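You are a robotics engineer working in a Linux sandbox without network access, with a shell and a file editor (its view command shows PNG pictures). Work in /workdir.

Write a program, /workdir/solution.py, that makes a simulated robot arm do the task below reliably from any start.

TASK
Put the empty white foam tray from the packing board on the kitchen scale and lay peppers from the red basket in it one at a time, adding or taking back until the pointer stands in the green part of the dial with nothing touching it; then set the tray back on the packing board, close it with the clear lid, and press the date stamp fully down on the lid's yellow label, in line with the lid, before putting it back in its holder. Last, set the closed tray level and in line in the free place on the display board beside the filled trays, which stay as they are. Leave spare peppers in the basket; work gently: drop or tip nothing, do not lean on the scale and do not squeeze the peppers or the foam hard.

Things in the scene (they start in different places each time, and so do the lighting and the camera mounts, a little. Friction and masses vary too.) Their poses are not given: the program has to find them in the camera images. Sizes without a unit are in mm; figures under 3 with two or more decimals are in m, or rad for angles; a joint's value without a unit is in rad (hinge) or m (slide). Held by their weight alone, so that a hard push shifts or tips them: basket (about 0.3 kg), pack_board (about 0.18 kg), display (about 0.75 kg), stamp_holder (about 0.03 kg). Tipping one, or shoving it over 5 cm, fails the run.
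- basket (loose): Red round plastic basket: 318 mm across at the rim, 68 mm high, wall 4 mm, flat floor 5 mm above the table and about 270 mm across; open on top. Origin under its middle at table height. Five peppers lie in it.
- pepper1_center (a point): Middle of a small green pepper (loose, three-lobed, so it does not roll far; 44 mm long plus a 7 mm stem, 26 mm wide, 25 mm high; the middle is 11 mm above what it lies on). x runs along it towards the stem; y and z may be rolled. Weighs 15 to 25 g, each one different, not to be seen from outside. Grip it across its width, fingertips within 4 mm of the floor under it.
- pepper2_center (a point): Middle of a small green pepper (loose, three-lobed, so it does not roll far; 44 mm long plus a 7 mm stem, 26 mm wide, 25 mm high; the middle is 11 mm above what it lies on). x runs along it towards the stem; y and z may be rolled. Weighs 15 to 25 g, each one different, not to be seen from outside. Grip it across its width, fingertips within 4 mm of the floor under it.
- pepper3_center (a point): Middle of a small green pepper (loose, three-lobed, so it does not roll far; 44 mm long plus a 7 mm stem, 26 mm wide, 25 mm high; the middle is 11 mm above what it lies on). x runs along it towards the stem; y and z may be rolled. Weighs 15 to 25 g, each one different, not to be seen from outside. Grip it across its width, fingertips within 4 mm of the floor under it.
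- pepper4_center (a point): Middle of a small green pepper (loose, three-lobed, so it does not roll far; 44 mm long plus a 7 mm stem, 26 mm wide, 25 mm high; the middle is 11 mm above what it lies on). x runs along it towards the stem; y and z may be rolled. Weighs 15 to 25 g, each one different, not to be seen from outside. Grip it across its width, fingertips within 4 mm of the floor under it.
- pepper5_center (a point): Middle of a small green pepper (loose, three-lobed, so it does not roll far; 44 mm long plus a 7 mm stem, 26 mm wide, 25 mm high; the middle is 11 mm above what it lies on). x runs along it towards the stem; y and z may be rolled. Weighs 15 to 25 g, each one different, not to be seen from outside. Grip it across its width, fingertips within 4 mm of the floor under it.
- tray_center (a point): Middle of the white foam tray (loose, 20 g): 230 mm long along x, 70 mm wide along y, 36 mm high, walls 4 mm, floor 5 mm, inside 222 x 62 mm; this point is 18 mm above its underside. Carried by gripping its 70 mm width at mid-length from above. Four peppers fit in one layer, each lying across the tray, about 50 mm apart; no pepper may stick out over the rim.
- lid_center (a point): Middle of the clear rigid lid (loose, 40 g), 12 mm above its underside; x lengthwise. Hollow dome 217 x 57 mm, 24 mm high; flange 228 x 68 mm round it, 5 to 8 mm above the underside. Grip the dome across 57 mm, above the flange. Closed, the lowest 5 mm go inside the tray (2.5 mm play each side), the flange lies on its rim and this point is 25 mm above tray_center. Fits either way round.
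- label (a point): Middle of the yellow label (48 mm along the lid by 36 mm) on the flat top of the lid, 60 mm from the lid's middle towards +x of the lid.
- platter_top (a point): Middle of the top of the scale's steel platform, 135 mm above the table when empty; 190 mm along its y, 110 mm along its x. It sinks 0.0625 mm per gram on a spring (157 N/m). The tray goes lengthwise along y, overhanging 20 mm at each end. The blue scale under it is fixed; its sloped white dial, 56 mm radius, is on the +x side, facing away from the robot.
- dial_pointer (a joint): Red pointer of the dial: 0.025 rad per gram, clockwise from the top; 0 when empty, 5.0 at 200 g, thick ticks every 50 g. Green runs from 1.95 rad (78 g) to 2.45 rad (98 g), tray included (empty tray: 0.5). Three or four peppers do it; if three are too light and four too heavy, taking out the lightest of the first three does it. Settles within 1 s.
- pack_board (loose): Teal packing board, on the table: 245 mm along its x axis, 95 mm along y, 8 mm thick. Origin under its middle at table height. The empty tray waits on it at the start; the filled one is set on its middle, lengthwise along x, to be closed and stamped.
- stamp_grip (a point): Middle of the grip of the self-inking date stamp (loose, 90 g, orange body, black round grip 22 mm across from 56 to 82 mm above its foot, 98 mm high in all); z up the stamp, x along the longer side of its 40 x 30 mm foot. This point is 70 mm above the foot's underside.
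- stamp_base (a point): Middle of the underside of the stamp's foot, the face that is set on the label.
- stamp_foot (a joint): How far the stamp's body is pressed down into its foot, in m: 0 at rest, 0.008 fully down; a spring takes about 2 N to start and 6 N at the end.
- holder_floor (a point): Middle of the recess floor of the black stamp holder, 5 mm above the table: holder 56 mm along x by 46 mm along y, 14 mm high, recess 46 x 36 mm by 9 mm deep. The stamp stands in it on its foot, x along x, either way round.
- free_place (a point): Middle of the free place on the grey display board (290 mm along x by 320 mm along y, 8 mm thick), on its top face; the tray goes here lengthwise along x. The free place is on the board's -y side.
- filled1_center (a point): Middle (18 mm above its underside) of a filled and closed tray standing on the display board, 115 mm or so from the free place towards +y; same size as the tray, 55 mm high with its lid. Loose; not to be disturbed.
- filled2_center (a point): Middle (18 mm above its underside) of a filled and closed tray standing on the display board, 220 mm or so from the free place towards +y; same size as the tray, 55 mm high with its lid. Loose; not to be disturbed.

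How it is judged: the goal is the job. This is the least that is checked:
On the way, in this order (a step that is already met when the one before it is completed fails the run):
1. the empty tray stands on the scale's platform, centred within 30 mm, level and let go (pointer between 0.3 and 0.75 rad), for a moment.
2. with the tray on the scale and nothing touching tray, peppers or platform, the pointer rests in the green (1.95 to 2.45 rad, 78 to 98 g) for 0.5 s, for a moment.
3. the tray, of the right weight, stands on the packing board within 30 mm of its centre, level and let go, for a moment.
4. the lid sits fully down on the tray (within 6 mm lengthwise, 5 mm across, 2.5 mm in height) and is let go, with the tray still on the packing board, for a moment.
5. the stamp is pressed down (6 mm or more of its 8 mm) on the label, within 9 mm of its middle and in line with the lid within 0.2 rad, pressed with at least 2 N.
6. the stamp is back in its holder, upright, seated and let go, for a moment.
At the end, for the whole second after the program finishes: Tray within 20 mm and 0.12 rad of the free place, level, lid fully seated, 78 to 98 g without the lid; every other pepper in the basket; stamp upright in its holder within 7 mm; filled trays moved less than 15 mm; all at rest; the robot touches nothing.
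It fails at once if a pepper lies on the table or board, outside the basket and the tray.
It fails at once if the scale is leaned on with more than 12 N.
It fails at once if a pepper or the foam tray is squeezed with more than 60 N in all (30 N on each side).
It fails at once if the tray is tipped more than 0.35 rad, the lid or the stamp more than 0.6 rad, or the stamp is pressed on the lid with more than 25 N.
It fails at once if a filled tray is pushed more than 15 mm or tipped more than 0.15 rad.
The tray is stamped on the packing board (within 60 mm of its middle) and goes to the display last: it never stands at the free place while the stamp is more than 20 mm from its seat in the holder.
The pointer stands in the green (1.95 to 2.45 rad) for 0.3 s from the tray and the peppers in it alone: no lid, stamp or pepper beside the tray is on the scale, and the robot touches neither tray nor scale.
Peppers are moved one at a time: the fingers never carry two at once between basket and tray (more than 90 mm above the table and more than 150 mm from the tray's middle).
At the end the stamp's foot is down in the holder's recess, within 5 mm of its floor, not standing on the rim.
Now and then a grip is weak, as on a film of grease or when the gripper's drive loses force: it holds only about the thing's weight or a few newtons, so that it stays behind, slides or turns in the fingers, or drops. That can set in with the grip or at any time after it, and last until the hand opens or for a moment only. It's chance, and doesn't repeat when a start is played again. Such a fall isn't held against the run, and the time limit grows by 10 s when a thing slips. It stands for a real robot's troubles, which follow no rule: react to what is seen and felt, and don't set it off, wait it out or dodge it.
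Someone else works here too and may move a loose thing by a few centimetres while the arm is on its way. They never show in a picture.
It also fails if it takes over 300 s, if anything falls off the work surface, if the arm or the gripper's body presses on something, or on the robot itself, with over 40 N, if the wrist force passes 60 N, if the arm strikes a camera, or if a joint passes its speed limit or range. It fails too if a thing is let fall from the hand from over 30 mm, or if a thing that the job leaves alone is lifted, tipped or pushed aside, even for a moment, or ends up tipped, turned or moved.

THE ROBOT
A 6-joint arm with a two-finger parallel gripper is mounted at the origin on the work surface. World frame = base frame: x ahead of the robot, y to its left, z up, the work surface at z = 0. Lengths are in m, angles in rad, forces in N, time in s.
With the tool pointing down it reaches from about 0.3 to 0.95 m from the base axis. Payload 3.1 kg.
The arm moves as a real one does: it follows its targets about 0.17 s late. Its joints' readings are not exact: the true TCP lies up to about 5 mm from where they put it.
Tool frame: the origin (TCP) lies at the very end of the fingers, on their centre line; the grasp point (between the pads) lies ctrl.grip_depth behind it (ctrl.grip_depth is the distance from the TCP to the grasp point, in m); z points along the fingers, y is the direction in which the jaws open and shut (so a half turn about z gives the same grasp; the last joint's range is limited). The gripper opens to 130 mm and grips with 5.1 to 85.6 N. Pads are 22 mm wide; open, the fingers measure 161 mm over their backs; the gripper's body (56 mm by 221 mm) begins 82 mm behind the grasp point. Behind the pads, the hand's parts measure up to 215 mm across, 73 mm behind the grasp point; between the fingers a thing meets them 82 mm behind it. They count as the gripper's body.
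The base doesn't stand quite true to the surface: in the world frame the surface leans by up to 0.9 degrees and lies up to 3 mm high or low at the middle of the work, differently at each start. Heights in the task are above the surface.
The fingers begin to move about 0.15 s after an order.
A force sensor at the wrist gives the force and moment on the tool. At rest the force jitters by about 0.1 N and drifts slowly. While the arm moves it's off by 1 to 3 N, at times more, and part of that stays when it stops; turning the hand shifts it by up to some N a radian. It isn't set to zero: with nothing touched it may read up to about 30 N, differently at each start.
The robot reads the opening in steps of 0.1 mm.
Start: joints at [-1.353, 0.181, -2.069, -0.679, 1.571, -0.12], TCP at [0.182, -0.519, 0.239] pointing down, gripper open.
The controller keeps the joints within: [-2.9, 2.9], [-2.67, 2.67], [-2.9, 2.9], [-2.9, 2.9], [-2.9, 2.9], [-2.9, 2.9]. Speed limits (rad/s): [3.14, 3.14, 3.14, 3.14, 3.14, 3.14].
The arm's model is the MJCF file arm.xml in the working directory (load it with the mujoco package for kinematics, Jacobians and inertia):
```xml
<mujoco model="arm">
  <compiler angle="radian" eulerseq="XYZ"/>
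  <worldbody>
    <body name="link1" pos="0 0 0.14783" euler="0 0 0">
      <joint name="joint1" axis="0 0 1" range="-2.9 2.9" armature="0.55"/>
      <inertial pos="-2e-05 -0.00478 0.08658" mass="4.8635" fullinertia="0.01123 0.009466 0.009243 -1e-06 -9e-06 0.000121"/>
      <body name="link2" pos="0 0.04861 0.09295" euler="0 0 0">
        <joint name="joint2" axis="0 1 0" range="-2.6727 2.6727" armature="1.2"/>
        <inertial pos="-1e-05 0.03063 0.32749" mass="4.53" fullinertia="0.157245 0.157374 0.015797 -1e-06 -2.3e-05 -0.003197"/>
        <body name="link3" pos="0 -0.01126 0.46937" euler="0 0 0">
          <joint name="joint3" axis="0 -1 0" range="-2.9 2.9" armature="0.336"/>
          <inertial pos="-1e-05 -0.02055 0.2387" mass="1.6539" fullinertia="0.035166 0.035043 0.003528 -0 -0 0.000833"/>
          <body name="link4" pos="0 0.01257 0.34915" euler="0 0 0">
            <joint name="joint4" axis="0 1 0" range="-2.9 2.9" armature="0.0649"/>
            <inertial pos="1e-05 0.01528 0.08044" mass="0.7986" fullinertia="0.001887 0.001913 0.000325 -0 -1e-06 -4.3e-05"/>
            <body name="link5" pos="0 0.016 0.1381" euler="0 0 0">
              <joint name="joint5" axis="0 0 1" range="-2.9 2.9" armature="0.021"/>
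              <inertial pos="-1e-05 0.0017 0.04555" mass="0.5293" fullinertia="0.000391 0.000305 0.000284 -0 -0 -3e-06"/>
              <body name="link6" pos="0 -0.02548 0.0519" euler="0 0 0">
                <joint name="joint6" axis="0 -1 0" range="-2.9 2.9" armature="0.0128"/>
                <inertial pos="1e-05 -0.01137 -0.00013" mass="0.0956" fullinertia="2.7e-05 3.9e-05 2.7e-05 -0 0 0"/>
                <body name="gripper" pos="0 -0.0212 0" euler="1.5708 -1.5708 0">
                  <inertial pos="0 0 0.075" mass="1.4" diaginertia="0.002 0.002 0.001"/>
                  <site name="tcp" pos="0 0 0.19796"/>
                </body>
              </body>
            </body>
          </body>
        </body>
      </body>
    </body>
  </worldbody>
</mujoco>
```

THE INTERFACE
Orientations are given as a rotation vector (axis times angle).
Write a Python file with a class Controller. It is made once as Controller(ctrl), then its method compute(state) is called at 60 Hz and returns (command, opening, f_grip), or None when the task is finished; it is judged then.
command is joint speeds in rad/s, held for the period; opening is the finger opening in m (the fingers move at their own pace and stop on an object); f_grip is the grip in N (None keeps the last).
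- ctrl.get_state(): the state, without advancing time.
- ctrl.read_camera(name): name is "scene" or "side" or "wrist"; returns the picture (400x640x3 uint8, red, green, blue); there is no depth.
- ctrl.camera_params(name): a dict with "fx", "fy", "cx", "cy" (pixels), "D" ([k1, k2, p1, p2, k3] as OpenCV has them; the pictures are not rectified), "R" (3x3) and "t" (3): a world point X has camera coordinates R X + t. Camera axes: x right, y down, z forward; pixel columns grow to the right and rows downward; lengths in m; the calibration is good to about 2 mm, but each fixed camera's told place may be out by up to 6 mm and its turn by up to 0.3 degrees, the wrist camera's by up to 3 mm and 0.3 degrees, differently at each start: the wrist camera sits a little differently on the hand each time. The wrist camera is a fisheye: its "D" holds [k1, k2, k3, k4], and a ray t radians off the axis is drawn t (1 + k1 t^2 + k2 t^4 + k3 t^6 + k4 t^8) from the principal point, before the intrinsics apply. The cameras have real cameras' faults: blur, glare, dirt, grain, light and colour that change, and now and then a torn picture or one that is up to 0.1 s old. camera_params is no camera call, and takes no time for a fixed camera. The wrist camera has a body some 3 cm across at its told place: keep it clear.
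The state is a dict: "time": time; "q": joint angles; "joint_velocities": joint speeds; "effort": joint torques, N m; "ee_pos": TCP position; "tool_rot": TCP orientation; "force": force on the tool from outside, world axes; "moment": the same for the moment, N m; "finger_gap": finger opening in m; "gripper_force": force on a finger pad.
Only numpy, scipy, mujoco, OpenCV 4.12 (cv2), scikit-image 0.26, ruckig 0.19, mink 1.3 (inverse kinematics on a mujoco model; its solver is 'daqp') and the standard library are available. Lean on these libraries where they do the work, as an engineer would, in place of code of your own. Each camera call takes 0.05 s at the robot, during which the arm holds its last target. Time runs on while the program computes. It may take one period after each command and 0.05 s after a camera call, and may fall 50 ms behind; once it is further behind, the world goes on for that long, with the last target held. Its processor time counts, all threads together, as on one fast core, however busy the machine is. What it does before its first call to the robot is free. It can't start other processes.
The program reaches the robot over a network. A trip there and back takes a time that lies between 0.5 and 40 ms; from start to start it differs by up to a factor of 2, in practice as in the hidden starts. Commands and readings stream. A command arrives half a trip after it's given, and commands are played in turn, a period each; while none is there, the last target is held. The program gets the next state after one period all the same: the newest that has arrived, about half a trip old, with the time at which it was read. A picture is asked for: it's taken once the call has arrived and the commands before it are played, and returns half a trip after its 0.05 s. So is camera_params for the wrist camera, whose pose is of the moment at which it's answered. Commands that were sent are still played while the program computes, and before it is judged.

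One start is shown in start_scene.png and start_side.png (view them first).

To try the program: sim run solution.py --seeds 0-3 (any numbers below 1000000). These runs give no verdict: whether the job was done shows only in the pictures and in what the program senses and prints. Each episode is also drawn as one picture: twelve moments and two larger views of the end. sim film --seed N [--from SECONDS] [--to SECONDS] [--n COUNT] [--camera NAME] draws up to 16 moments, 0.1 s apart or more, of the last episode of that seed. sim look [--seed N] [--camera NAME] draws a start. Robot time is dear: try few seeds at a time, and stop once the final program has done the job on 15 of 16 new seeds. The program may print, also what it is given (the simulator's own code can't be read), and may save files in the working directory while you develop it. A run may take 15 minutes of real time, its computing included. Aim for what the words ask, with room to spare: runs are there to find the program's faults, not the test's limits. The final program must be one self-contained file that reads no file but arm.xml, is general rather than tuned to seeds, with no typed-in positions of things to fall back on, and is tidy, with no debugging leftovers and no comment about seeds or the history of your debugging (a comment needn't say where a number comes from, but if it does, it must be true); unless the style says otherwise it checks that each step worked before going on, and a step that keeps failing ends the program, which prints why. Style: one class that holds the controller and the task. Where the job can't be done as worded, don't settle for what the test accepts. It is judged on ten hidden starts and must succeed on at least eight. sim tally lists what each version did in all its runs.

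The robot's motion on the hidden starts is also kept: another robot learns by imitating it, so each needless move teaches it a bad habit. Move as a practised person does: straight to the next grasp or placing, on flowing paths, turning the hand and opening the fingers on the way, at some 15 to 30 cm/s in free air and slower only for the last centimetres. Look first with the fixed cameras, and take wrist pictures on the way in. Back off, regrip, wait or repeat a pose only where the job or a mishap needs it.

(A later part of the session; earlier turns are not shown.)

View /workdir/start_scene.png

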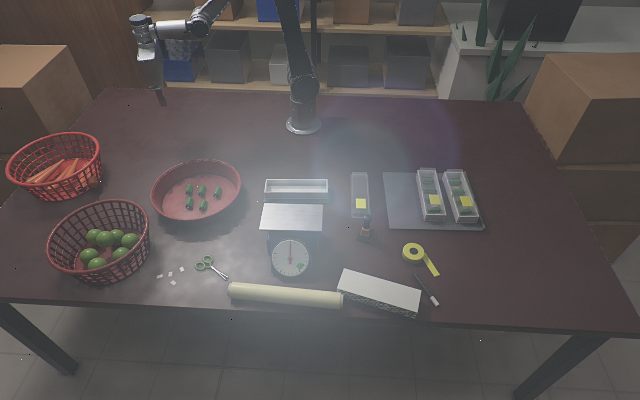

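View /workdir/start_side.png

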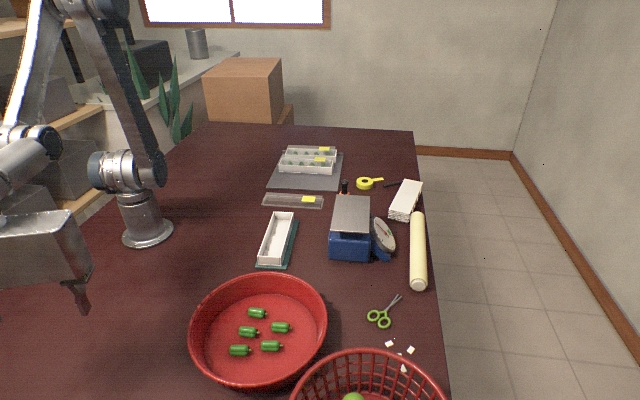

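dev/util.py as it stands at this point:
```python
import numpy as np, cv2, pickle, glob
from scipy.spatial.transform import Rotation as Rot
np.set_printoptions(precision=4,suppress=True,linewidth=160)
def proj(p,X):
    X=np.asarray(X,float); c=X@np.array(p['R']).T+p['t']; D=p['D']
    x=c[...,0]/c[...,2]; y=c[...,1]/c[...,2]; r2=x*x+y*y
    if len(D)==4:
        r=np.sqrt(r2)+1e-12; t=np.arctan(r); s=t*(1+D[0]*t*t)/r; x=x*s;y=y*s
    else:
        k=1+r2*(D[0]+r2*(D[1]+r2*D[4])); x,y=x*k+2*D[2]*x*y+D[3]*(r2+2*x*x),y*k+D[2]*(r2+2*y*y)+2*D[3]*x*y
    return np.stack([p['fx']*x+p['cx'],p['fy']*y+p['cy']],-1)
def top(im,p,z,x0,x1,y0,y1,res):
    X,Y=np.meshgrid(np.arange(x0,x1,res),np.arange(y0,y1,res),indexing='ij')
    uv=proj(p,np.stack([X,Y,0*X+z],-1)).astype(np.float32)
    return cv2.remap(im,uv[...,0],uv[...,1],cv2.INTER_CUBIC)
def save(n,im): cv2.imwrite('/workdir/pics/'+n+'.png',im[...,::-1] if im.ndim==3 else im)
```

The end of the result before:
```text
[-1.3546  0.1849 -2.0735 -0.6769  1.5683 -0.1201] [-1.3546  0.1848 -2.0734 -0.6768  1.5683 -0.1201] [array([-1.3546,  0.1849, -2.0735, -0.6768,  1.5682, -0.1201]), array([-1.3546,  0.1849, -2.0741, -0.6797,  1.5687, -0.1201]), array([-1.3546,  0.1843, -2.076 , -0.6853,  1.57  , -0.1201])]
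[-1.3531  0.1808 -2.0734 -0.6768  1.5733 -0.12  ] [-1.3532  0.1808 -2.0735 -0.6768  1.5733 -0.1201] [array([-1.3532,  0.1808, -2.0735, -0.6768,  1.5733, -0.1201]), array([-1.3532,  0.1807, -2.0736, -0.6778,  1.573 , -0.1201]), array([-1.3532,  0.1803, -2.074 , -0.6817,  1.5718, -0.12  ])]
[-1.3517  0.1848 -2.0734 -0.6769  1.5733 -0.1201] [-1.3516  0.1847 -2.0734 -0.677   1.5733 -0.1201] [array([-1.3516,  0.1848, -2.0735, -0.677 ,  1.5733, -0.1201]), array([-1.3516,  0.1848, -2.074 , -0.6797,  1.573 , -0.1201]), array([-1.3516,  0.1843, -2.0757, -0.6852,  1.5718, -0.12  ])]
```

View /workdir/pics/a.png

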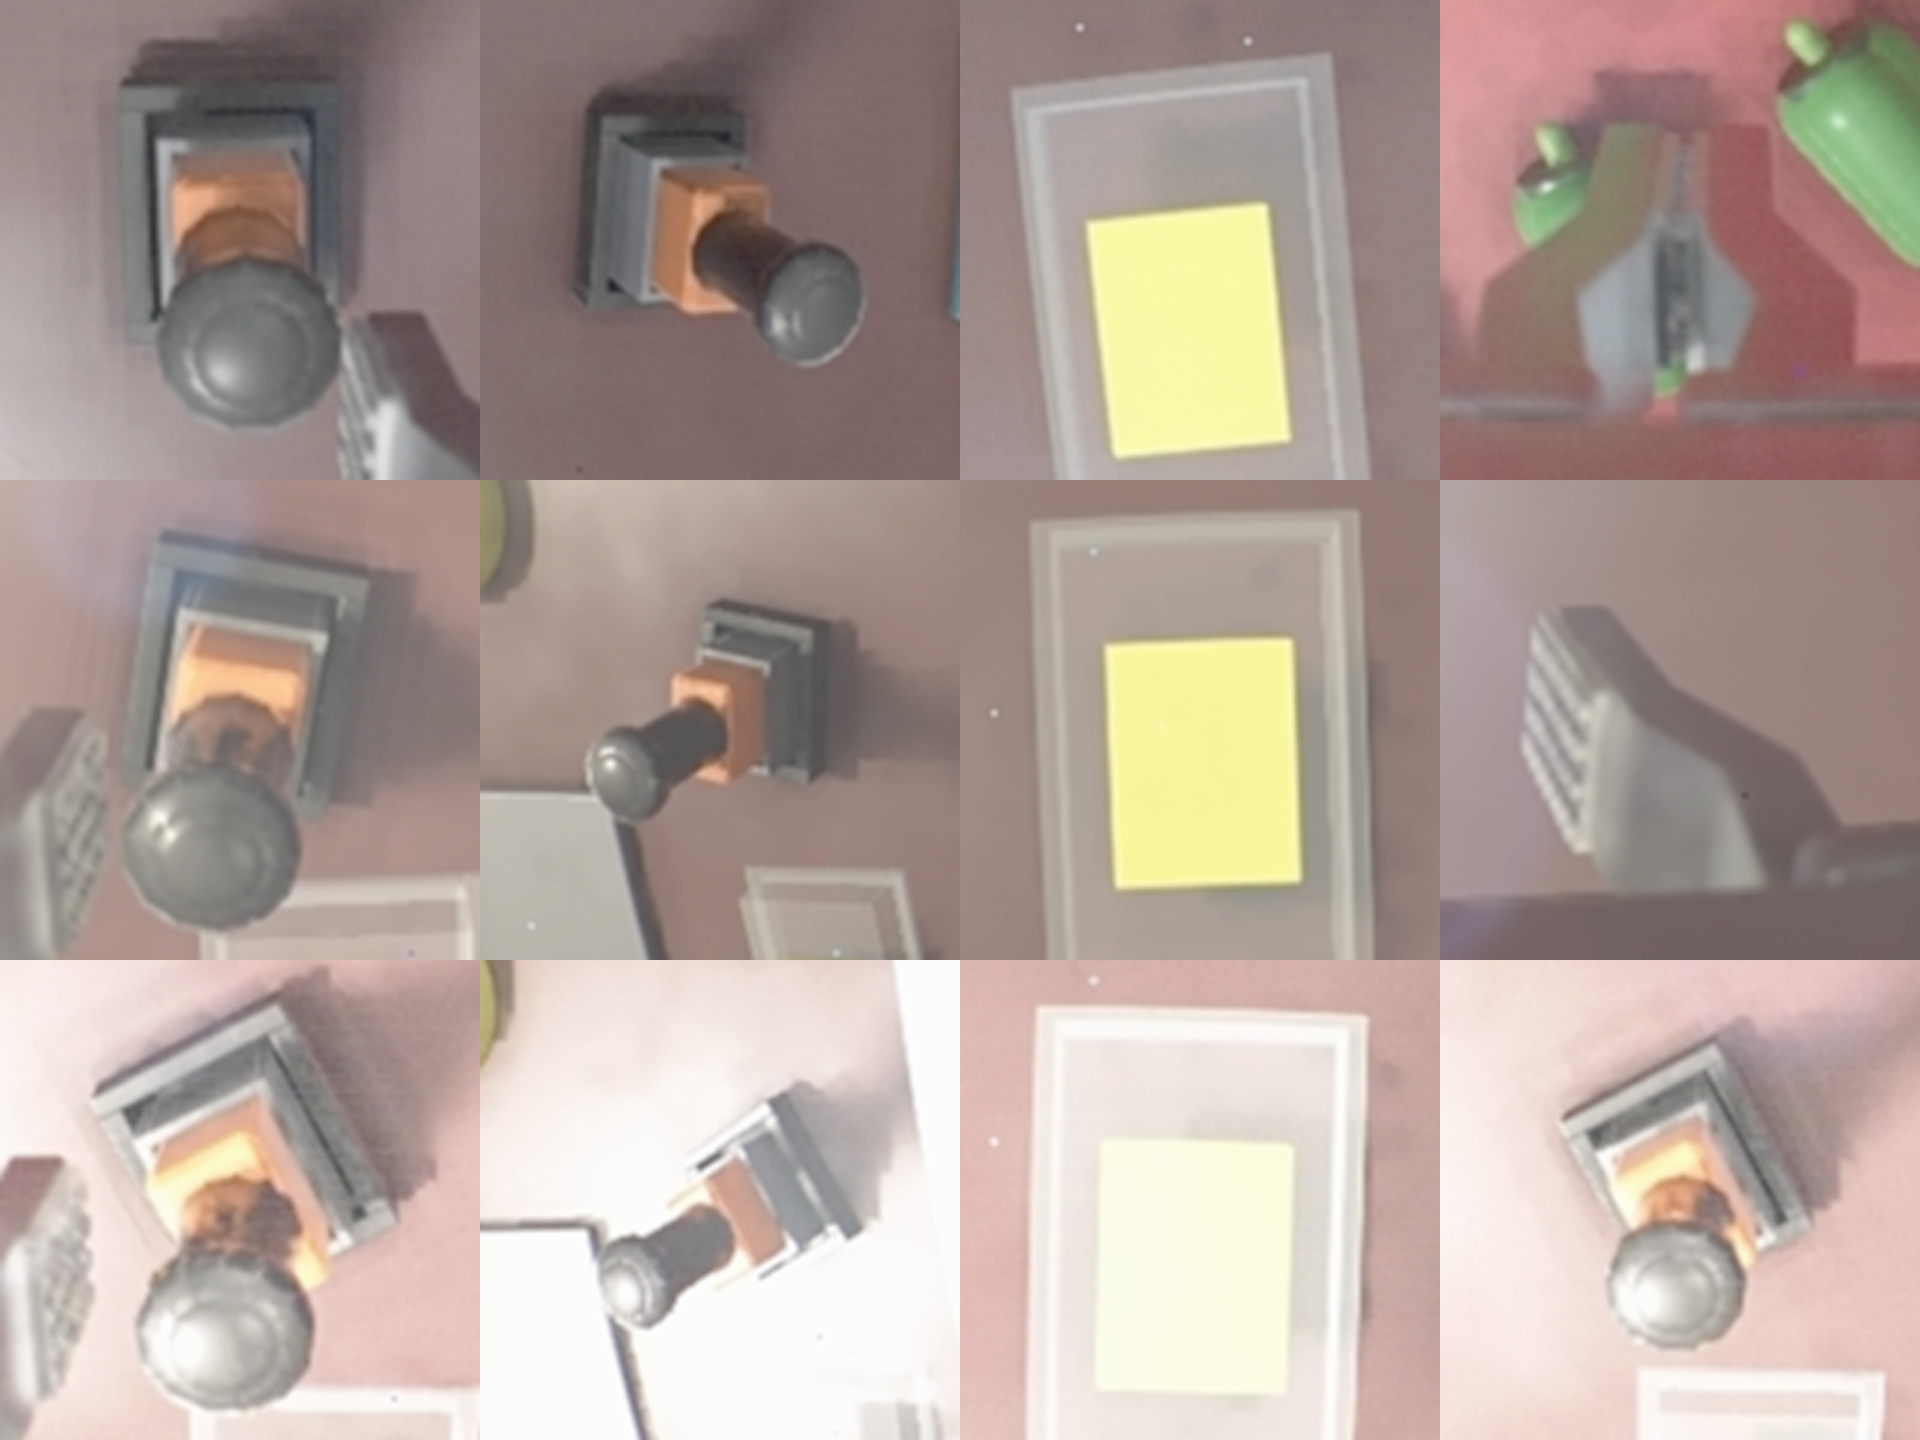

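```bash
cd /workdir/dev; cat > part1.py <<'E'
"""Weigh peppers into a foam tray, close it, date-stamp it and put it on display.

A pose is [x, y, z, yaw]: of the TCP with the tool pointing down, or of the middle of a thing's
underside. Things are found by matching their outlines in the pictures, first in the fixed cameras
and then in the wrist camera on the way in. The task is a generator that yields once per period.
"""
from types import SimpleNamespace

import cv2
import mujoco
import numpy as np
from scipy.optimize import least_squares
from scipy.spatial.transform import Rotation

DT = 1 / 60
UP = np.array([0.0, 0.0, 1.0, 0.0])

# Colours, as weights on red, green and blue. An outline of colour ANY may have any contrast.
ANY = (0.0, 0.0, 0.0)
LIGHT = (0.33, 0.34, 0.33)
DARK = (-0.33, -0.34, -0.33)
RED = (1.0, -0.6, -0.4)
GREEN = (-0.6, 1.0, -0.4)
BLUE = (-0.8, -0.2, 1.0)
TEAL = (-1.0, 0.8, 0.2)
YELLOW = (0.2, 0.8, -1.0)
ORANGE = (1.0, 0.0, -1.0)


def pose(x=0.0, y=0.0, z=0.0, yaw=0.0):
    return np.array([x, y, z, yaw], float)


def to_world(frame, points):
    """Points given in a frame, in world coordinates."""
    c, s = np.cos(frame[3]), np.sin(frame[3])
    return np.asarray(points) @ np.array([[c, s, 0], [-s, c, 0], [0, 0, 1]]) + frame[:3]


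def compose(a, b):
    return np.r_[to_world(a, b[:3]), a[3] + b[3]]


def invert(a):
    return -np.r_[to_world(pose(yaw=-a[3]), a[:3]), a[3]]


def relative(frame, a):
    return compose(invert(frame), a)


def facing(a, yaw):
    """The pose, or its half turn, whichever points nearer to yaw."""
    return np.r_[a[:3], yaw + (a[3] - yaw + np.pi / 2) % np.pi - np.pi / 2]


def apart(a, b):
    return np.hypot(a[0] - b[0], a[1] - b[1])


def box(length, width, bottom, top, x=0.0, y=0.0):
    return np.array([[x + i * length / 2, y + j * width / 2, z]
                     for i in (-1, 1) for j in (-1, 1) for z in (bottom, top)])


def rectangle(length, width, z, colour, x=0.0, y=0.0, count=(14, 8)):
    """Samples of a level outline; a row is point (3), outward normal (3), colour inside (3)."""
    rows = []
    for side in (-1, 1):
        rows += [[x + u * length, y + side * width / 2, z, 0, side, 0, *colour]
                 for u in np.linspace(-0.44, 0.44, count[0])]
        rows += [[x + side * length / 2, y + u * width, z, side, 0, 0, *colour]
                 for u in np.linspace(-0.4, 0.4, count[1])]
    return np.array(rows)


def circle(radius, z, colour, count=32):
    return np.array([[radius * np.cos(a), radius * np.sin(a), z, np.cos(a), np.sin(a), 0, *colour]
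                     for a in np.arange(count) * 2 * np.pi / count])


def tint(outline, weight):
    """Points that should show their colour (or should not, if the weight is negative)."""
    return np.c_[outline[:, :3], outline[:, 6:], np.full(len(outline), weight / len(outline))]


def shape(edges, tints=()):
    return SimpleNamespace(edges=np.vstack(edges), tints=np.vstack([np.zeros((0, 7)), *tints]))


#MODELS

def project(view, points):
    image = (points @ view.R.T + view.t) @ view.K.T
    return image[..., :2] / np.maximum(image[..., 2:], 1e-3)


def sample(image, pixels):
    return cv2.remap(image, pixels.astype(np.float32), None, cv2.INTER_LINEAR)


def flatten(view, origin, column_step, row_step, size):
    """The picture redrawn on a plane in the world, and where on it the camera has a free view."""
    plane = view.K @ np.c_[view.R @ column_step, view.R @ row_step, view.R @ origin + view.t]
    flags = cv2.WARP_INVERSE_MAP | cv2.INTER_LINEAR
    return (cv2.warpPerspective(view.image, plane, size, flags=flags),
            cv2.warpPerspective(view.free, plane, size, flags=flags) == 255)


def from_above(view, corner, z, cell, size):
    """A map of the level z: columns run along x and rows along y."""
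    half = cell / 2
    image, free = flatten(view, np.r_[corner - half / 2, z], [half, 0, 0], [0, half, 0],
                          (2 * size[0], 2 * size[1]))
    return cv2.resize(image, size, interpolation=cv2.INTER_AREA), free[::2, ::2] & free[1::2, 1::2]


def colourfulness(image, colour):
    """How strongly each pixel shows a colour, whatever the brightness."""
    value = image @ np.float32(colour)
    if abs(sum(colour)) > 0.5:
        usual = np.median(value[::3, ::3][value[::3, ::3] != 0]) if value[::3, ::3].any() else 0.0
        return 0.3 * (value - usual) / (abs(usual) + 10)
    return value / (image @ np.float32(LIGHT) + 25)


def edge_directions(image, free):
    """Cosine and sine of twice the edge direction, fading to zero where there is only grain."""
    free = cv2.erode(free.astype(np.uint8), np.ones((3, 3))) > 0
    gx, gy = cv2.Sobel(image, -1, 1, 0), cv2.Sobel(image, -1, 0, 1)
    xx, yy, xy = (product @ np.ones(3, np.float32) for product in (gx * gx, gy * gy, gx * gy))
    grain = 6 * np.median((xx + yy)[free][::5]) + 1500 if free.any() else 1.0
    gain = free / (xx + yy + grain)
    return (xx - yy) * gain, 2 * xy * gain


def search(views, model, centre, reach, yaws, cell, allowed=None):
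    """The pose on a grid round centre at which the model matches best, and its score."""
    edges, tints = model.edges, model.tints
    points = np.vstack([edges[:, :3], edges[:, :3], tints[:, :3]])
    margin = int(np.hypot(points[:, 0], points[:, 1]).max() / cell) + 2
    steps = (np.ones(2) * reach / cell).astype(int)
    corner = centre[:2] - (steps + margin) * cell
    size = tuple(int(n) for n in 2 * (steps + margin) + 1)
    layers, layer_of = [], np.zeros(len(points), int)
    for z in np.unique(points[:, 2]):
        maps = [from_above(view, corner, centre[2] + z, cell, size) for view in views]
        rows = np.flatnonzero(edges[:, 2] == z)
        if len(rows):
            layer_of[rows], layer_of[rows + len(edges)] = len(layers), len(layers) + 1
            layers += list(np.mean([edge_directions(*m) for m in maps], axis=0))
        for colour in np.unique(tints[tints[:, 2] == z, 3:6], axis=0):
            rows = np.flatnonzero((tints[:, 2:6] == np.r_[z, colour]).all(axis=1))
            layer_of[rows + 2 * len(edges)] = len(layers)
            layers.append(np.mean([np.clip(colourfulness(image, colour) / 0.25, 0, 1.5) * free
                                   for image, free in maps], axis=0))
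    windows = np.lib.stride_tricks.sliding_window_view(
        np.float32(layers), tuple(2 * steps[::-1] + 1), axis=(1, 2))
    xs, ys = np.meshgrid(*(centre[k] + np.arange(-steps[k], steps[k] + 1) * cell for k in (0, 1)))
    barred = 0 if allowed is None else 10 * ~allowed(xs, ys)
    best, best_score = None, -np.inf
    for yaw in centre[3] + np.asarray(yaws):
        at = np.rint(to_world(pose(yaw=yaw), points) / cell).astype(int) + margin
        twice = 2 * (np.arctan2(edges[:, 4], edges[:, 3]) + yaw)
        weights = np.r_[np.cos(twice) / len(edges), np.sin(twice) / len(edges), tints[:, 6]]
        scores = np.einsum('n,nij->ij', np.float32(weights), windows[layer_of, at[:, 1], at[:, 0]])
        scores = (scores - barred).ravel()
        k = scores.argmax()
        if scores[k] > best_score:
            best, best_score = pose(xs.flat[k], ys.flat[k], centre[2], yaw), scores[k]
    return best, best_score


def fit(views, model, start, height_doubt=0.004, spans=(5, 2.5, 2)):
    """Pull the model's outlines onto the nearest edges, looking spans pixels to each side.

    Returns the pose, the share of the visible outline that lies on an edge, and how many samples
    on edges hold the pose lengthwise and crosswise.
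    """
    points, normals, colours = np.split(model.edges, 3, axis=1)
    plain = ~colours.any(axis=1)
    doubt = np.array([0.03, 0.03, height_doubt, 0.3])
    guess = start.copy()
    for span in spans:
        offsets = np.arange(-span - 1, span + 1.1, 0.5)
        found = []
        for view in views:
            pixels = project(view, to_world(guess, points))
            along = project(view, to_world(guess, points + 1e-4 * np.cross(UP[:3], normals)))
            outward = (along - pixels)[:, ::-1] * [-1, 1]
            outward /= np.linalg.norm(outward, axis=1, keepdims=True) + 1e-12
            line = pixels[:, None] + offsets[:, None] * outward[:, None]
            profile = sample(view.image, line)
            step = profile[:, :-3] - profile[:, 3:]
            contrast = np.einsum('nkc,nc->nk', step, colours)
            contrast[plain] = np.linalg.norm(step[plain], axis=2) / 1.7
            peak = contrast[:, 1:-1].argmax(axis=1) + 1
            before, top, after = (contrast[np.arange(len(peak)), peak + k] for k in (-1, 0, 1))
            shift = offsets[peak] + 0.75 + 0.25 * (after - before) / np.maximum(
                2 * top - before - after, 1e-3)
            visible = sample(view.free, line).min(axis=1) == 255
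            sharp = visible & (top > 2.5) & (top >= np.maximum(before, after))
            found.append((view, pixels + np.where(sharp, shift, 0)[:, None] * outward, outward,
                          sharp * np.sqrt(np.clip(top / 15, 0, 1)), visible))

        def misses(candidate):
            world = to_world(candidate, points)
            return np.concatenate([((project(view, world) - edge) * outward).sum(axis=1)
                                   for view, edge, outward, _, _ in found])

        weights = np.concatenate([f[3] for f in found])
        guess = least_squares(lambda p: np.r_[misses(p) * weights, (p - start) / doubt], guess,
                              loss=robust_loss(span / 4), x_scale=[1, 1, 3, 10], xtol=1e-5,
                              ftol=1e-3, max_nfev=8).x
    on_edge = ((weights > 0) & (np.abs(misses(guess)) < 1.0)).reshape(len(views), -1)
    share = on_edge.sum() / max(sum(f[4].sum() for f in found), 1)
    return guess, share, on_edge.sum(axis=0) @ normals[:, :2] ** 2


def robust_loss(scale):
    """Cauchy loss for the edge samples, plain squares for the four terms of the prior."""
    def loss(squares):
        grown = 1 + squares / scale ** 2
        rho = np.array([scale ** 2 * np.log(grown), 1 / grown, np.zeros_like(grown)])
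        rho[0, -4:], rho[1, -4:] = squares[-4:], 1
        return rho
    return loss


def make_lens(params):
    """Maps that turn a camera's pictures into those of a pinhole camera."""
    K = np.array([[params['fx'], 0, params['cx']], [0, params['fy'], params['cy']], [0, 0, 1]])
    D = np.asarray(params['D'], float)
    fisheye = len(D) == 4
    border = np.array([100, 30] if fisheye else [0, 0])
    pinhole = K.copy()
    pinhole[:2, 2] += border
    size = (640 + 2 * int(border[0]), 400 + 2 * int(border[1]))
    maps = (cv2.fisheye if fisheye else cv2).initUndistortRectifyMap(
        K, D, np.eye(3), pinhole, size, cv2.CV_16SC2)
    free = cv2.remap(np.full((400, 640), 255, np.uint8), *maps, cv2.INTER_LINEAR)
    return SimpleNamespace(K=pinhole, maps=maps, free=free,
                           R=np.asarray(params['R']), t=np.asarray(params['t']))


def hide(view, corners):
    """Mark what lies behind a convex body as out of sight."""
    pixels = np.clip(project(view, corners), -4000, 4000).astype(np.int32)
    cv2.fillConvexPoly(view.free, cv2.convexHull(pixels), 0)


def hand_parts(gap):
    """Boxes round the gripper's body, jaws and fingers, in the TCP's pose frame."""
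    parts = [box(0.046, 0.4, 0.09, 0.1), box(0.2, 0.4, 0.09, 0.1, x=-0.1)]
    for side in (-1, 1):
        parts += [box(0.026, 0.016, -0.001, 0.04, y=side * (gap / 2 + 0.006)),
                  box(0.028, 0.026, 0.03, 0.09, y=side * (gap / 2 + 0.011)),
                  box(0.038, 0.05, 0.08, 0.09, y=side * (gap / 2 + 0.025))]
    return parts
E
cat > models.py <<'E'
TRAY_RIM = rectangle(0.230, 0.070, 0.036, LIGHT, count=(18, 10))
TRAY = shape([TRAY_RIM], [tint(rectangle(0.224, 0.064, 0.036, LIGHT), 0.3),
                          tint(rectangle(0.240, 0.080, 0.036, LIGHT), -0.3)])
TRAY_ON_BOARD = shape([TRAY_RIM], [tint(rectangle(0.2, 0.04, 0.036, LIGHT, count=(6, 2)), 0.3),
                                   tint(rectangle(0.24, 0.088, 0.0, TEAL, count=(8, 4)), 2.0),
                                   tint(rectangle(0.16, 0.02, 0.036, YELLOW, count=(8, 1)), -0.5)])
BOARD = shape([rectangle(0.245, 0.095, 0.008, TEAL)],
              [tint(rectangle(0.225, 0.075, 0.008, TEAL, count=(6, 3)), 0.5)])
SCALE = shape([rectangle(0.110, 0.190, 0.135, ANY, count=(8, 14))],
              [tint(rectangle(0.11, 0.14, 0.04, BLUE, count=(4, 5)), 1.0)])
BASKET = shape([circle(0.159, 0.068, ANY, 48)],
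               [tint(circle(0.148, 0.068, RED, 24), 0.3), tint(circle(0.11, 0.005, RED, 24), 0.3)])
DISPLAY = shape([rectangle(0.290, 0.320, 0.008, ANY, count=(16, 16))],
                [tint(rectangle(0.02, 0.015, 0.063, YELLOW, 0.06, y, (2, 1)), 0.15)
                 for y in (0.01, 0.115)])
LABEL_EDGE = rectangle(0.048, 0.036, 0.024, YELLOW, x=0.06, count=(12, 10))
LABEL_TINTS = [tint(rectangle(0.034, 0.022, 0.024, YELLOW, x=0.06, count=(4, 3)), 0.6),
               tint(rectangle(0.068, 0.056, 0.024, YELLOW, x=0.06, count=(5, 4)), -0.9)]
LABEL = shape([LABEL_EDGE], LABEL_TINTS)
LID = shape([LABEL_EDGE, rectangle(0.228, 0.068, 0.008, LIGHT, count=(20, 8))], LABEL_TINTS)
STAMP_FROM_AFAR = shape([circle(0.014, 0.09, DARK, 8)],
                        [tint(circle(0.006, 0.044, ORANGE, 6), 0.6),
                         tint(circle(0.04, 0.044, ORANGE, 12), -0.6)]
                        + [tint(circle(0.004, z, DARK, 4), 0.6) for z in (0.005, 0.07, 0.085)])
E
cat > vis.py <<'E'
from util import *
import time
exec(open('/workdir/dev/part1.py').read().replace('#MODELS',open('/workdir/dev/models.py').read()))
cv2.setNumThreads(1)
_L={}
def mkview(im,p,st=None):
    key=p['fx']
    if key not in _L:_L[key]=make_lens(p)
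    L=_L[key]
    v=SimpleNamespace(image=cv2.remap(im,*L.maps,cv2.INTER_LINEAR).astype(np.float32),free=L.free.copy(),K=L.K,R=np.array(p['R']),t=np.array(p['t']))
    if st is not None:
        R=Rot.from_rotvec(st['tool_rot']).as_matrix()@np.diag([1,-1,-1])
        for b in hand_parts(st['finger_gap']): hide(v,b@R.T+st['ee_pos'])
    return v
def draw(v,items,s=2):
    im=cv2.resize((v.image*np.where(v.free>0,1,.6)[...,None]).astype(np.uint8),None,fx=s,fy=s,interpolation=cv2.INTER_CUBIC)
    for m,P in items:
        for u in project(v,to_world(P,m.edges[:,:3])): cv2.circle(im,tuple(np.clip(((u+.5)*s-.5)*8,-1e5,1e5).astype(int).tolist()),10,(0,255,255),-1,cv2.LINE_AA,3)
    return im
E
cat > t1.py <<'E'
from vis import *
out=[];res={}
for f in sorted(glob.glob('../data/s0_*')):
    d=pickle.load(open(f,'rb'))
    V=[mkview(np.median(d[n],axis=0).astype(np.uint8),d[n+'_p']) for n in('scene','side')]
    items=[];print(f);R={}
    half=np.arange(-np.pi/2,np.pi/2,.07)
    for name,m,z,yaws,cell in [('scale',SCALE,0,half,.006),('display',DISPLAY,0,np.arange(-.8,.8,.05),.006),('basket',BASKET,0,[0],.005),('tray',TRAY_ON_BOARD,.008,half,.006),('lid',LID,0,np.arange(-np.pi,np.pi,.08),.006),('stamp',STAMP_FROM_AFAR,.005,[0],.004)]:
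        t=time.process_time()
        al=None
        if name in('lid','tray','stamp'): al=lambda x,y:np.hypot(x-R['display'][0],y-R['display'][1])>.18
        P,s=search(V,m,pose(.55,0,z),(.27,.65),yaws,cell,al); t=time.process_time()-t
        P2,s2=search(V,m,pose(.55,0,z),(.27,.65),yaws,cell,lambda x,y:(np.hypot(x-P[0],y-P[1])>.13)&(al(x,y) if al else True))
        F,sh,n=fit(V,m,P); R[name]=F if name!='stamp' else P
        print('  ',name.ljust(8),P,'%.2f'%s,'2nd %.2f'%s2,P2[:2],F,'%.2f'%sh,'t %.2f'%t); items.append((m,R[name]))
    res[f.split('_')[-1]]=R
    out.append(np.hstack([draw(V[0],items)[260:560,260:1020],draw(V[1],items)[260:560,400:900]]))
pickle.dump(res,open('../data/coarse.pkl','wb'))
save('a',np.hstack([np.vstack(out[:5]),np.vstack(out[5:])]))
E
OMP_NUM_THREADS=1 python t1.py
```

View /workdir/pics/a.png

```text
../data/s0_103835.pkl
   scale    [0.67   0.006  0.     0.2492] 1.44 2nd 0.56 [ 0.736 -0.108] [ 0.6696  0.0105 -0.0068  0.199 ] 0.90 t 0.10
   display  [0.472 0.504 0.    0.05 ] 0.95 2nd 0.58 [ 0.532 -0.282] [ 0.4686  0.5091 -0.0037  0.0222] 0.87 t 0.13
   basket   [ 0.525 -0.3    0.     0.   ] 1.64 2nd 0.76 [ 0.65  -0.345] [ 0.5219 -0.2991 -0.0076  0.1008] 0.86 t 0.05
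   tray     [ 0.448  -0.006   0.008  -1.5008] 1.65 2nd 0.90 [ 0.604 -0.006] [ 0.4453 -0.0018  0.0052 -1.4956] 1.00 t 0.17
   lid      [0.628  0.258  0.     0.0584] 0.70 2nd 0.42 [0.43  0.306] [0.6295 0.2596 0.0012 0.0831] 0.60 t 0.43
   stamp    [0.446 0.232 0.005 0.   ] 1.56 2nd 1.35 [ 0.702 -0.444] [ 0.4393  0.233   0.0028 -0.0001] 0.69 t 0.08
../data/s0_56778.pkl
   scale    [0.682  0.036  0.     0.1092] 1.53 2nd 0.69 [ 0.688 -0.096] [ 0.6794  0.0345 -0.0028  0.0862] 0.91 t 0.09
   display  [ 0.436  0.498  0.    -0.05 ] 0.87 2nd 0.60 [ 0.502 -0.324] [ 0.4387  0.4998  0.0057 -0.0377] 0.91 t 0.16
   basket   [ 0.54 -0.31  0.    0.  ] 1.51 2nd 0.87 [ 0.3   -0.285] [ 0.5396 -0.3106 -0.0046  0.1195] 0.75 t 0.06
   tray     [0.436  0.006  0.008  1.4392] 1.40 2nd 0.91 [0.784 0.03 ] [0.4385 0.0101 0.0069 1.4386] 0.86 t 0.24
   lid      [ 0.442   0.252   0.     -0.1016] 0.81 2nd 0.42 [0.442 0.012] [ 0.4436  0.2485  0.0029 -0.0659] 0.82 t 0.49
   stamp    [ 0.75  -0.08   0.005  0.   ] 1.34 2nd 1.31 [0.61  0.276] [ 0.758  -0.09    0.0053  0.0011] 0.56 t 0.10
../data/s0_56889.pkl
   scale    [ 0.67    0.03    0.     -0.1008] 1.49 2nd 0.56 [ 0.622 -0.096] [ 0.6688  0.0343 -0.0002 -0.1486] 0.85 t 0.11
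   display  [0.442 0.51  0.    0.   ] 1.11 2nd 0.60 [ 0.52  -0.354] [0.4435 0.5117 0.0002 0.0257] 0.82 t 0.15
   basket   [ 0.52  -0.335  0.     0.   ] 1.55 2nd 0.89 [ 0.75 -0.54] [ 0.5132 -0.3294 -0.01    0.1002] 0.61 t 0.05
   tray     [ 0.454   0.036   0.008  -1.5008] 1.53 2nd 0.82 [0.604 0.09 ] [ 0.453   0.0425  0.0065 -1.464 ] 0.91 t 0.22
   lid      [ 0.454   0.258   0.     -0.0216] 1.15 2nd 0.46 [0.586 0.258] [ 0.4521  0.2578 -0.0042  0.0258] 0.79 t 0.57
   stamp    [ 0.662 -0.472  0.005  0.   ] 1.34 2nd 1.30 [0.626 0.272] [ 0.6622 -0.4635  0.0031  0.0055] 0.56 t 0.10
../data/s0_58381.pkl
   scale    [0.67   0.024  0.     0.0392] 1.41 2nd 0.65 [ 0.67  -0.108] [ 0.6615  0.0239 -0.0075  0.0382] 0.85 t 0.11
   display  [0.46  0.504 0.    0.   ] 1.07 2nd 0.57 [ 0.502 -0.33 ] [ 0.452   0.5065 -0.0073 -0.0031] 0.75 t 0.16
   basket   [ 0.52  -0.305  0.     0.   ] 1.46 2nd 0.83 [ 0.295 -0.105] [ 0.5112 -0.3009 -0.0077 -0.0851] 0.77 t 0.05
   tray     [ 0.454  -0.006   0.008  -1.5708] 1.37 2nd 0.89 [0.604 0.012] [ 0.4466 -0.0063  0.0011 -1.5983] 0.88 t 0.22
   lid      [0.622  0.258  0.     0.1384] 0.64 2nd 0.56 [0.394 0.336] [0.6288 0.2605 0.0076 0.1184] 0.57 t 0.50
   stamp    [0.426 0.272 0.005 0.   ] 1.42 2nd 1.13 [ 0.686 -0.472] [0.4213 0.2781 0.0029 0.0001] 0.38 t 0.06
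../data/s0_60160.pkl
   scale    [ 0.652   0.024   0.     -0.1708] 1.32 2nd 0.53 [ 0.616 -0.102] [ 0.6471  0.0284 -0.0052 -0.159 ] 0.98 t 0.11
   display  [0.478 0.492 0.    0.   ] 1.10 2nd 0.64 [ 0.472 -0.366] [ 0.4756  0.5088 -0.0073 -0.0341] 0.79 t 0.09
   basket   [ 0.51  -0.335  0.     0.   ] 1.55 2nd 0.97 [ 0.295 -0.125] [ 0.5027 -0.3371 -0.0078  0.1433] 0.97 t 0.03
   tray     [ 0.454   0.03    0.008  -1.5708] 1.37 2nd 0.67 [0.682 0.   ] [ 0.4519  0.0325  0.0017 -1.5987] 0.96 t 0.14
   lid      [0.454  0.258  0.     0.0584] 1.04 2nd 0.37 [0.586 0.264] [ 0.4522  0.2614 -0.007   0.0828] 0.75 t 0.35
   stamp    [ 0.642 -0.1    0.005  0.   ] 1.29 2nd 1.09 [ 0.71 -0.46] [ 0.6342 -0.0874  0.0063  0.0001] 0.38 t 0.10
../data/s0_73327.pkl
   scale    [0.658  0.042  0.     0.0392] 1.51 2nd 0.57 [ 0.676 -0.096] [0.6594 0.0419 0.0007 0.0104] 0.88 t 0.12
   display  [0.448 0.522 0.    0.   ] 1.19 2nd 0.65 [0.448 0.39 ] [ 0.4516  0.5179  0.0025 -0.0145] 0.80 t 0.10
   basket   [ 0.53 -0.3   0.    0.  ] 1.69 2nd 0.81 [ 0.735 -0.56 ] [ 0.5252 -0.301  -0.0052 -0.0843] 0.89 t 0.04
   tray     [0.448  0.006  0.008  1.4392] 1.45 2nd 0.81 [0.7   0.036] [0.4512 0.0076 0.008  1.4087] 0.89 t 0.14
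   lid      [0.442  0.24   0.     0.1384] 1.30 2nd 0.53 [0.574 0.246] [ 0.4423  0.2414 -0.0007  0.0892] 0.90 t 0.41
   stamp    [ 0.698 -0.456  0.005  0.   ] 1.08 2nd 1.02 [0.618 0.292] [ 0.6987 -0.4546  0.0055 -0.0001] 0.50 t 0.09
../data/s0_74220.pkl
   scale    [0.682  0.042  0.     0.0392] 1.41 2nd 0.63 [ 0.688 -0.09 ] [0.682  0.0445 0.0076 0.0664] 0.80 t 0.13
   display  [0.454 0.516 0.    0.   ] 0.85 2nd 0.56 [ 0.544 -0.336] [0.4581 0.5096 0.006  0.0302] 0.70 t 0.11
   basket   [ 0.525 -0.335  0.     0.   ] 1.57 2nd 0.77 [ 0.28 -0.39] [ 0.5275 -0.339  -0.0002 -0.183 ] 0.52 t 0.05
   tray     [ 0.442   0.012   0.008  -1.5008] 1.11 2nd 0.83 [0.778 0.036] [ 0.4513  0.0117  0.0128 -1.4692] 0.65 t 0.22
   lid      [ 0.442   0.252   0.     -0.1016] 0.81 2nd 0.43 [0.574 0.252] [ 0.445   0.2502  0.0014 -0.0508] 0.68 t 0.66
   stamp    [ 0.67  -0.456  0.005  0.   ] 1.47 2nd 1.27 [ 0.762 -0.056] [ 0.678  -0.4449  0.0064  0.0005] 0.56 t 0.10
../data/s0_81157.pkl
   scale    [ 0.676   0.024   0.     -0.1708] 1.32 2nd 0.50 [0.466 0.402] [ 0.6702  0.0279 -0.0045 -0.1614] 1.00 t 0.14
   display  [ 0.43   0.516  0.    -0.05 ] 1.01 2nd 0.50 [ 0.562 -0.342] [ 0.4328  0.52   -0.0023 -0.0302] 0.90 t 0.15
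   basket   [ 0.54 -0.33  0.    0.  ] 1.65 2nd 0.77 [ 0.305 -0.3  ] [ 0.5384 -0.3297 -0.0048 -0.1482] 0.76 t 0.04
   tray     [ 0.454   0.024   0.008  -1.4308] 1.29 2nd 0.80 [0.598 0.09 ] [ 0.4513  0.0218  0.0061 -1.4054] 0.99 t 0.20
   lid      [0.628  0.258  0.     0.0584] 0.80 2nd 0.47 [0.454 0.018] [0.6362 0.2561 0.0092 0.0283] 0.56 t 0.53
   stamp    [ 0.714 -0.44   0.005  0.   ] 1.39 2nd 1.22 [0.418 0.248] [ 0.7098 -0.4405  0.0054  0.    ] 0.44 t 0.10
../data/s0_91742.pkl
   scale    [ 0.664   0.024   0.     -0.0308] 1.31 2nd 0.51 [ 0.562 -0.06 ] [ 0.6664  0.024   0.0014 -0.0318] 1.00 t 0.14
   display  [0.43  0.522 0.    0.05 ] 1.14 2nd 0.52 [ 0.532 -0.306] [0.4337 0.517  0.0054 0.0566] 0.83 t 0.16
   basket   [ 0.525 -0.33   0.     0.   ] 1.62 2nd 0.78 [0.745 0.535] [ 0.5312 -0.331   0.0031 -0.1282] 0.74 t 0.05
   tray     [ 0.448   0.006   0.008  -1.5008] 1.30 2nd 0.68 [0.682 0.162] [ 0.452   0.0093  0.0133 -1.4929] 0.99 t 0.19
   lid      [ 0.454   0.24    0.     -0.0216] 0.54 2nd 0.41 [ 0.55  -0.384] [0.4542 0.236  0.0046 0.0314] 0.66 t 0.41
   stamp    [ 0.702 -0.448  0.005  0.   ] 1.38 2nd 1.14 [ 0.758 -0.304] [ 0.7027 -0.4524  0.0072 -0.0003] 0.38 t 0.09
../data/s0_95846.pkl
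   scale    [ 0.664   0.042   0.     -0.1008] 1.02 2nd 0.41 [ 0.628 -0.102] [ 0.6622  0.0411  0.0022 -0.1   ] 0.88 t 0.09
   display  [0.472 0.522 0.    0.   ] 1.06 2nd 0.60 [ 0.532 -0.354] [0.4713 0.5217 0.0019 0.0336] 0.83 t 0.10
   basket   [ 0.54  -0.325  0.     0.   ] 1.64 2nd 0.81 [ 0.68  -0.285] [ 0.5425 -0.326   0.003  -0.1208] 0.74 t 0.03
   tray     [ 0.436   0.024   0.008  -1.5008] 1.06 2nd 0.50 [0.604 0.036] [ 0.4404  0.0173  0.0139 -1.5151] 0.88 t 0.15
   lid      [0.604  0.264  0.     0.0584] 0.35 2nd 0.30 [ 0.556 -0.348] [0.6092 0.2665 0.0011 0.0666] 0.69 t 0.40
   stamp    [ 0.698 -0.452  0.005  0.   ] 1.46 2nd 1.35 [0.438 0.24 ] [ 0.6992 -0.4482  0.006   0.    ] 0.56 t 0.06
```

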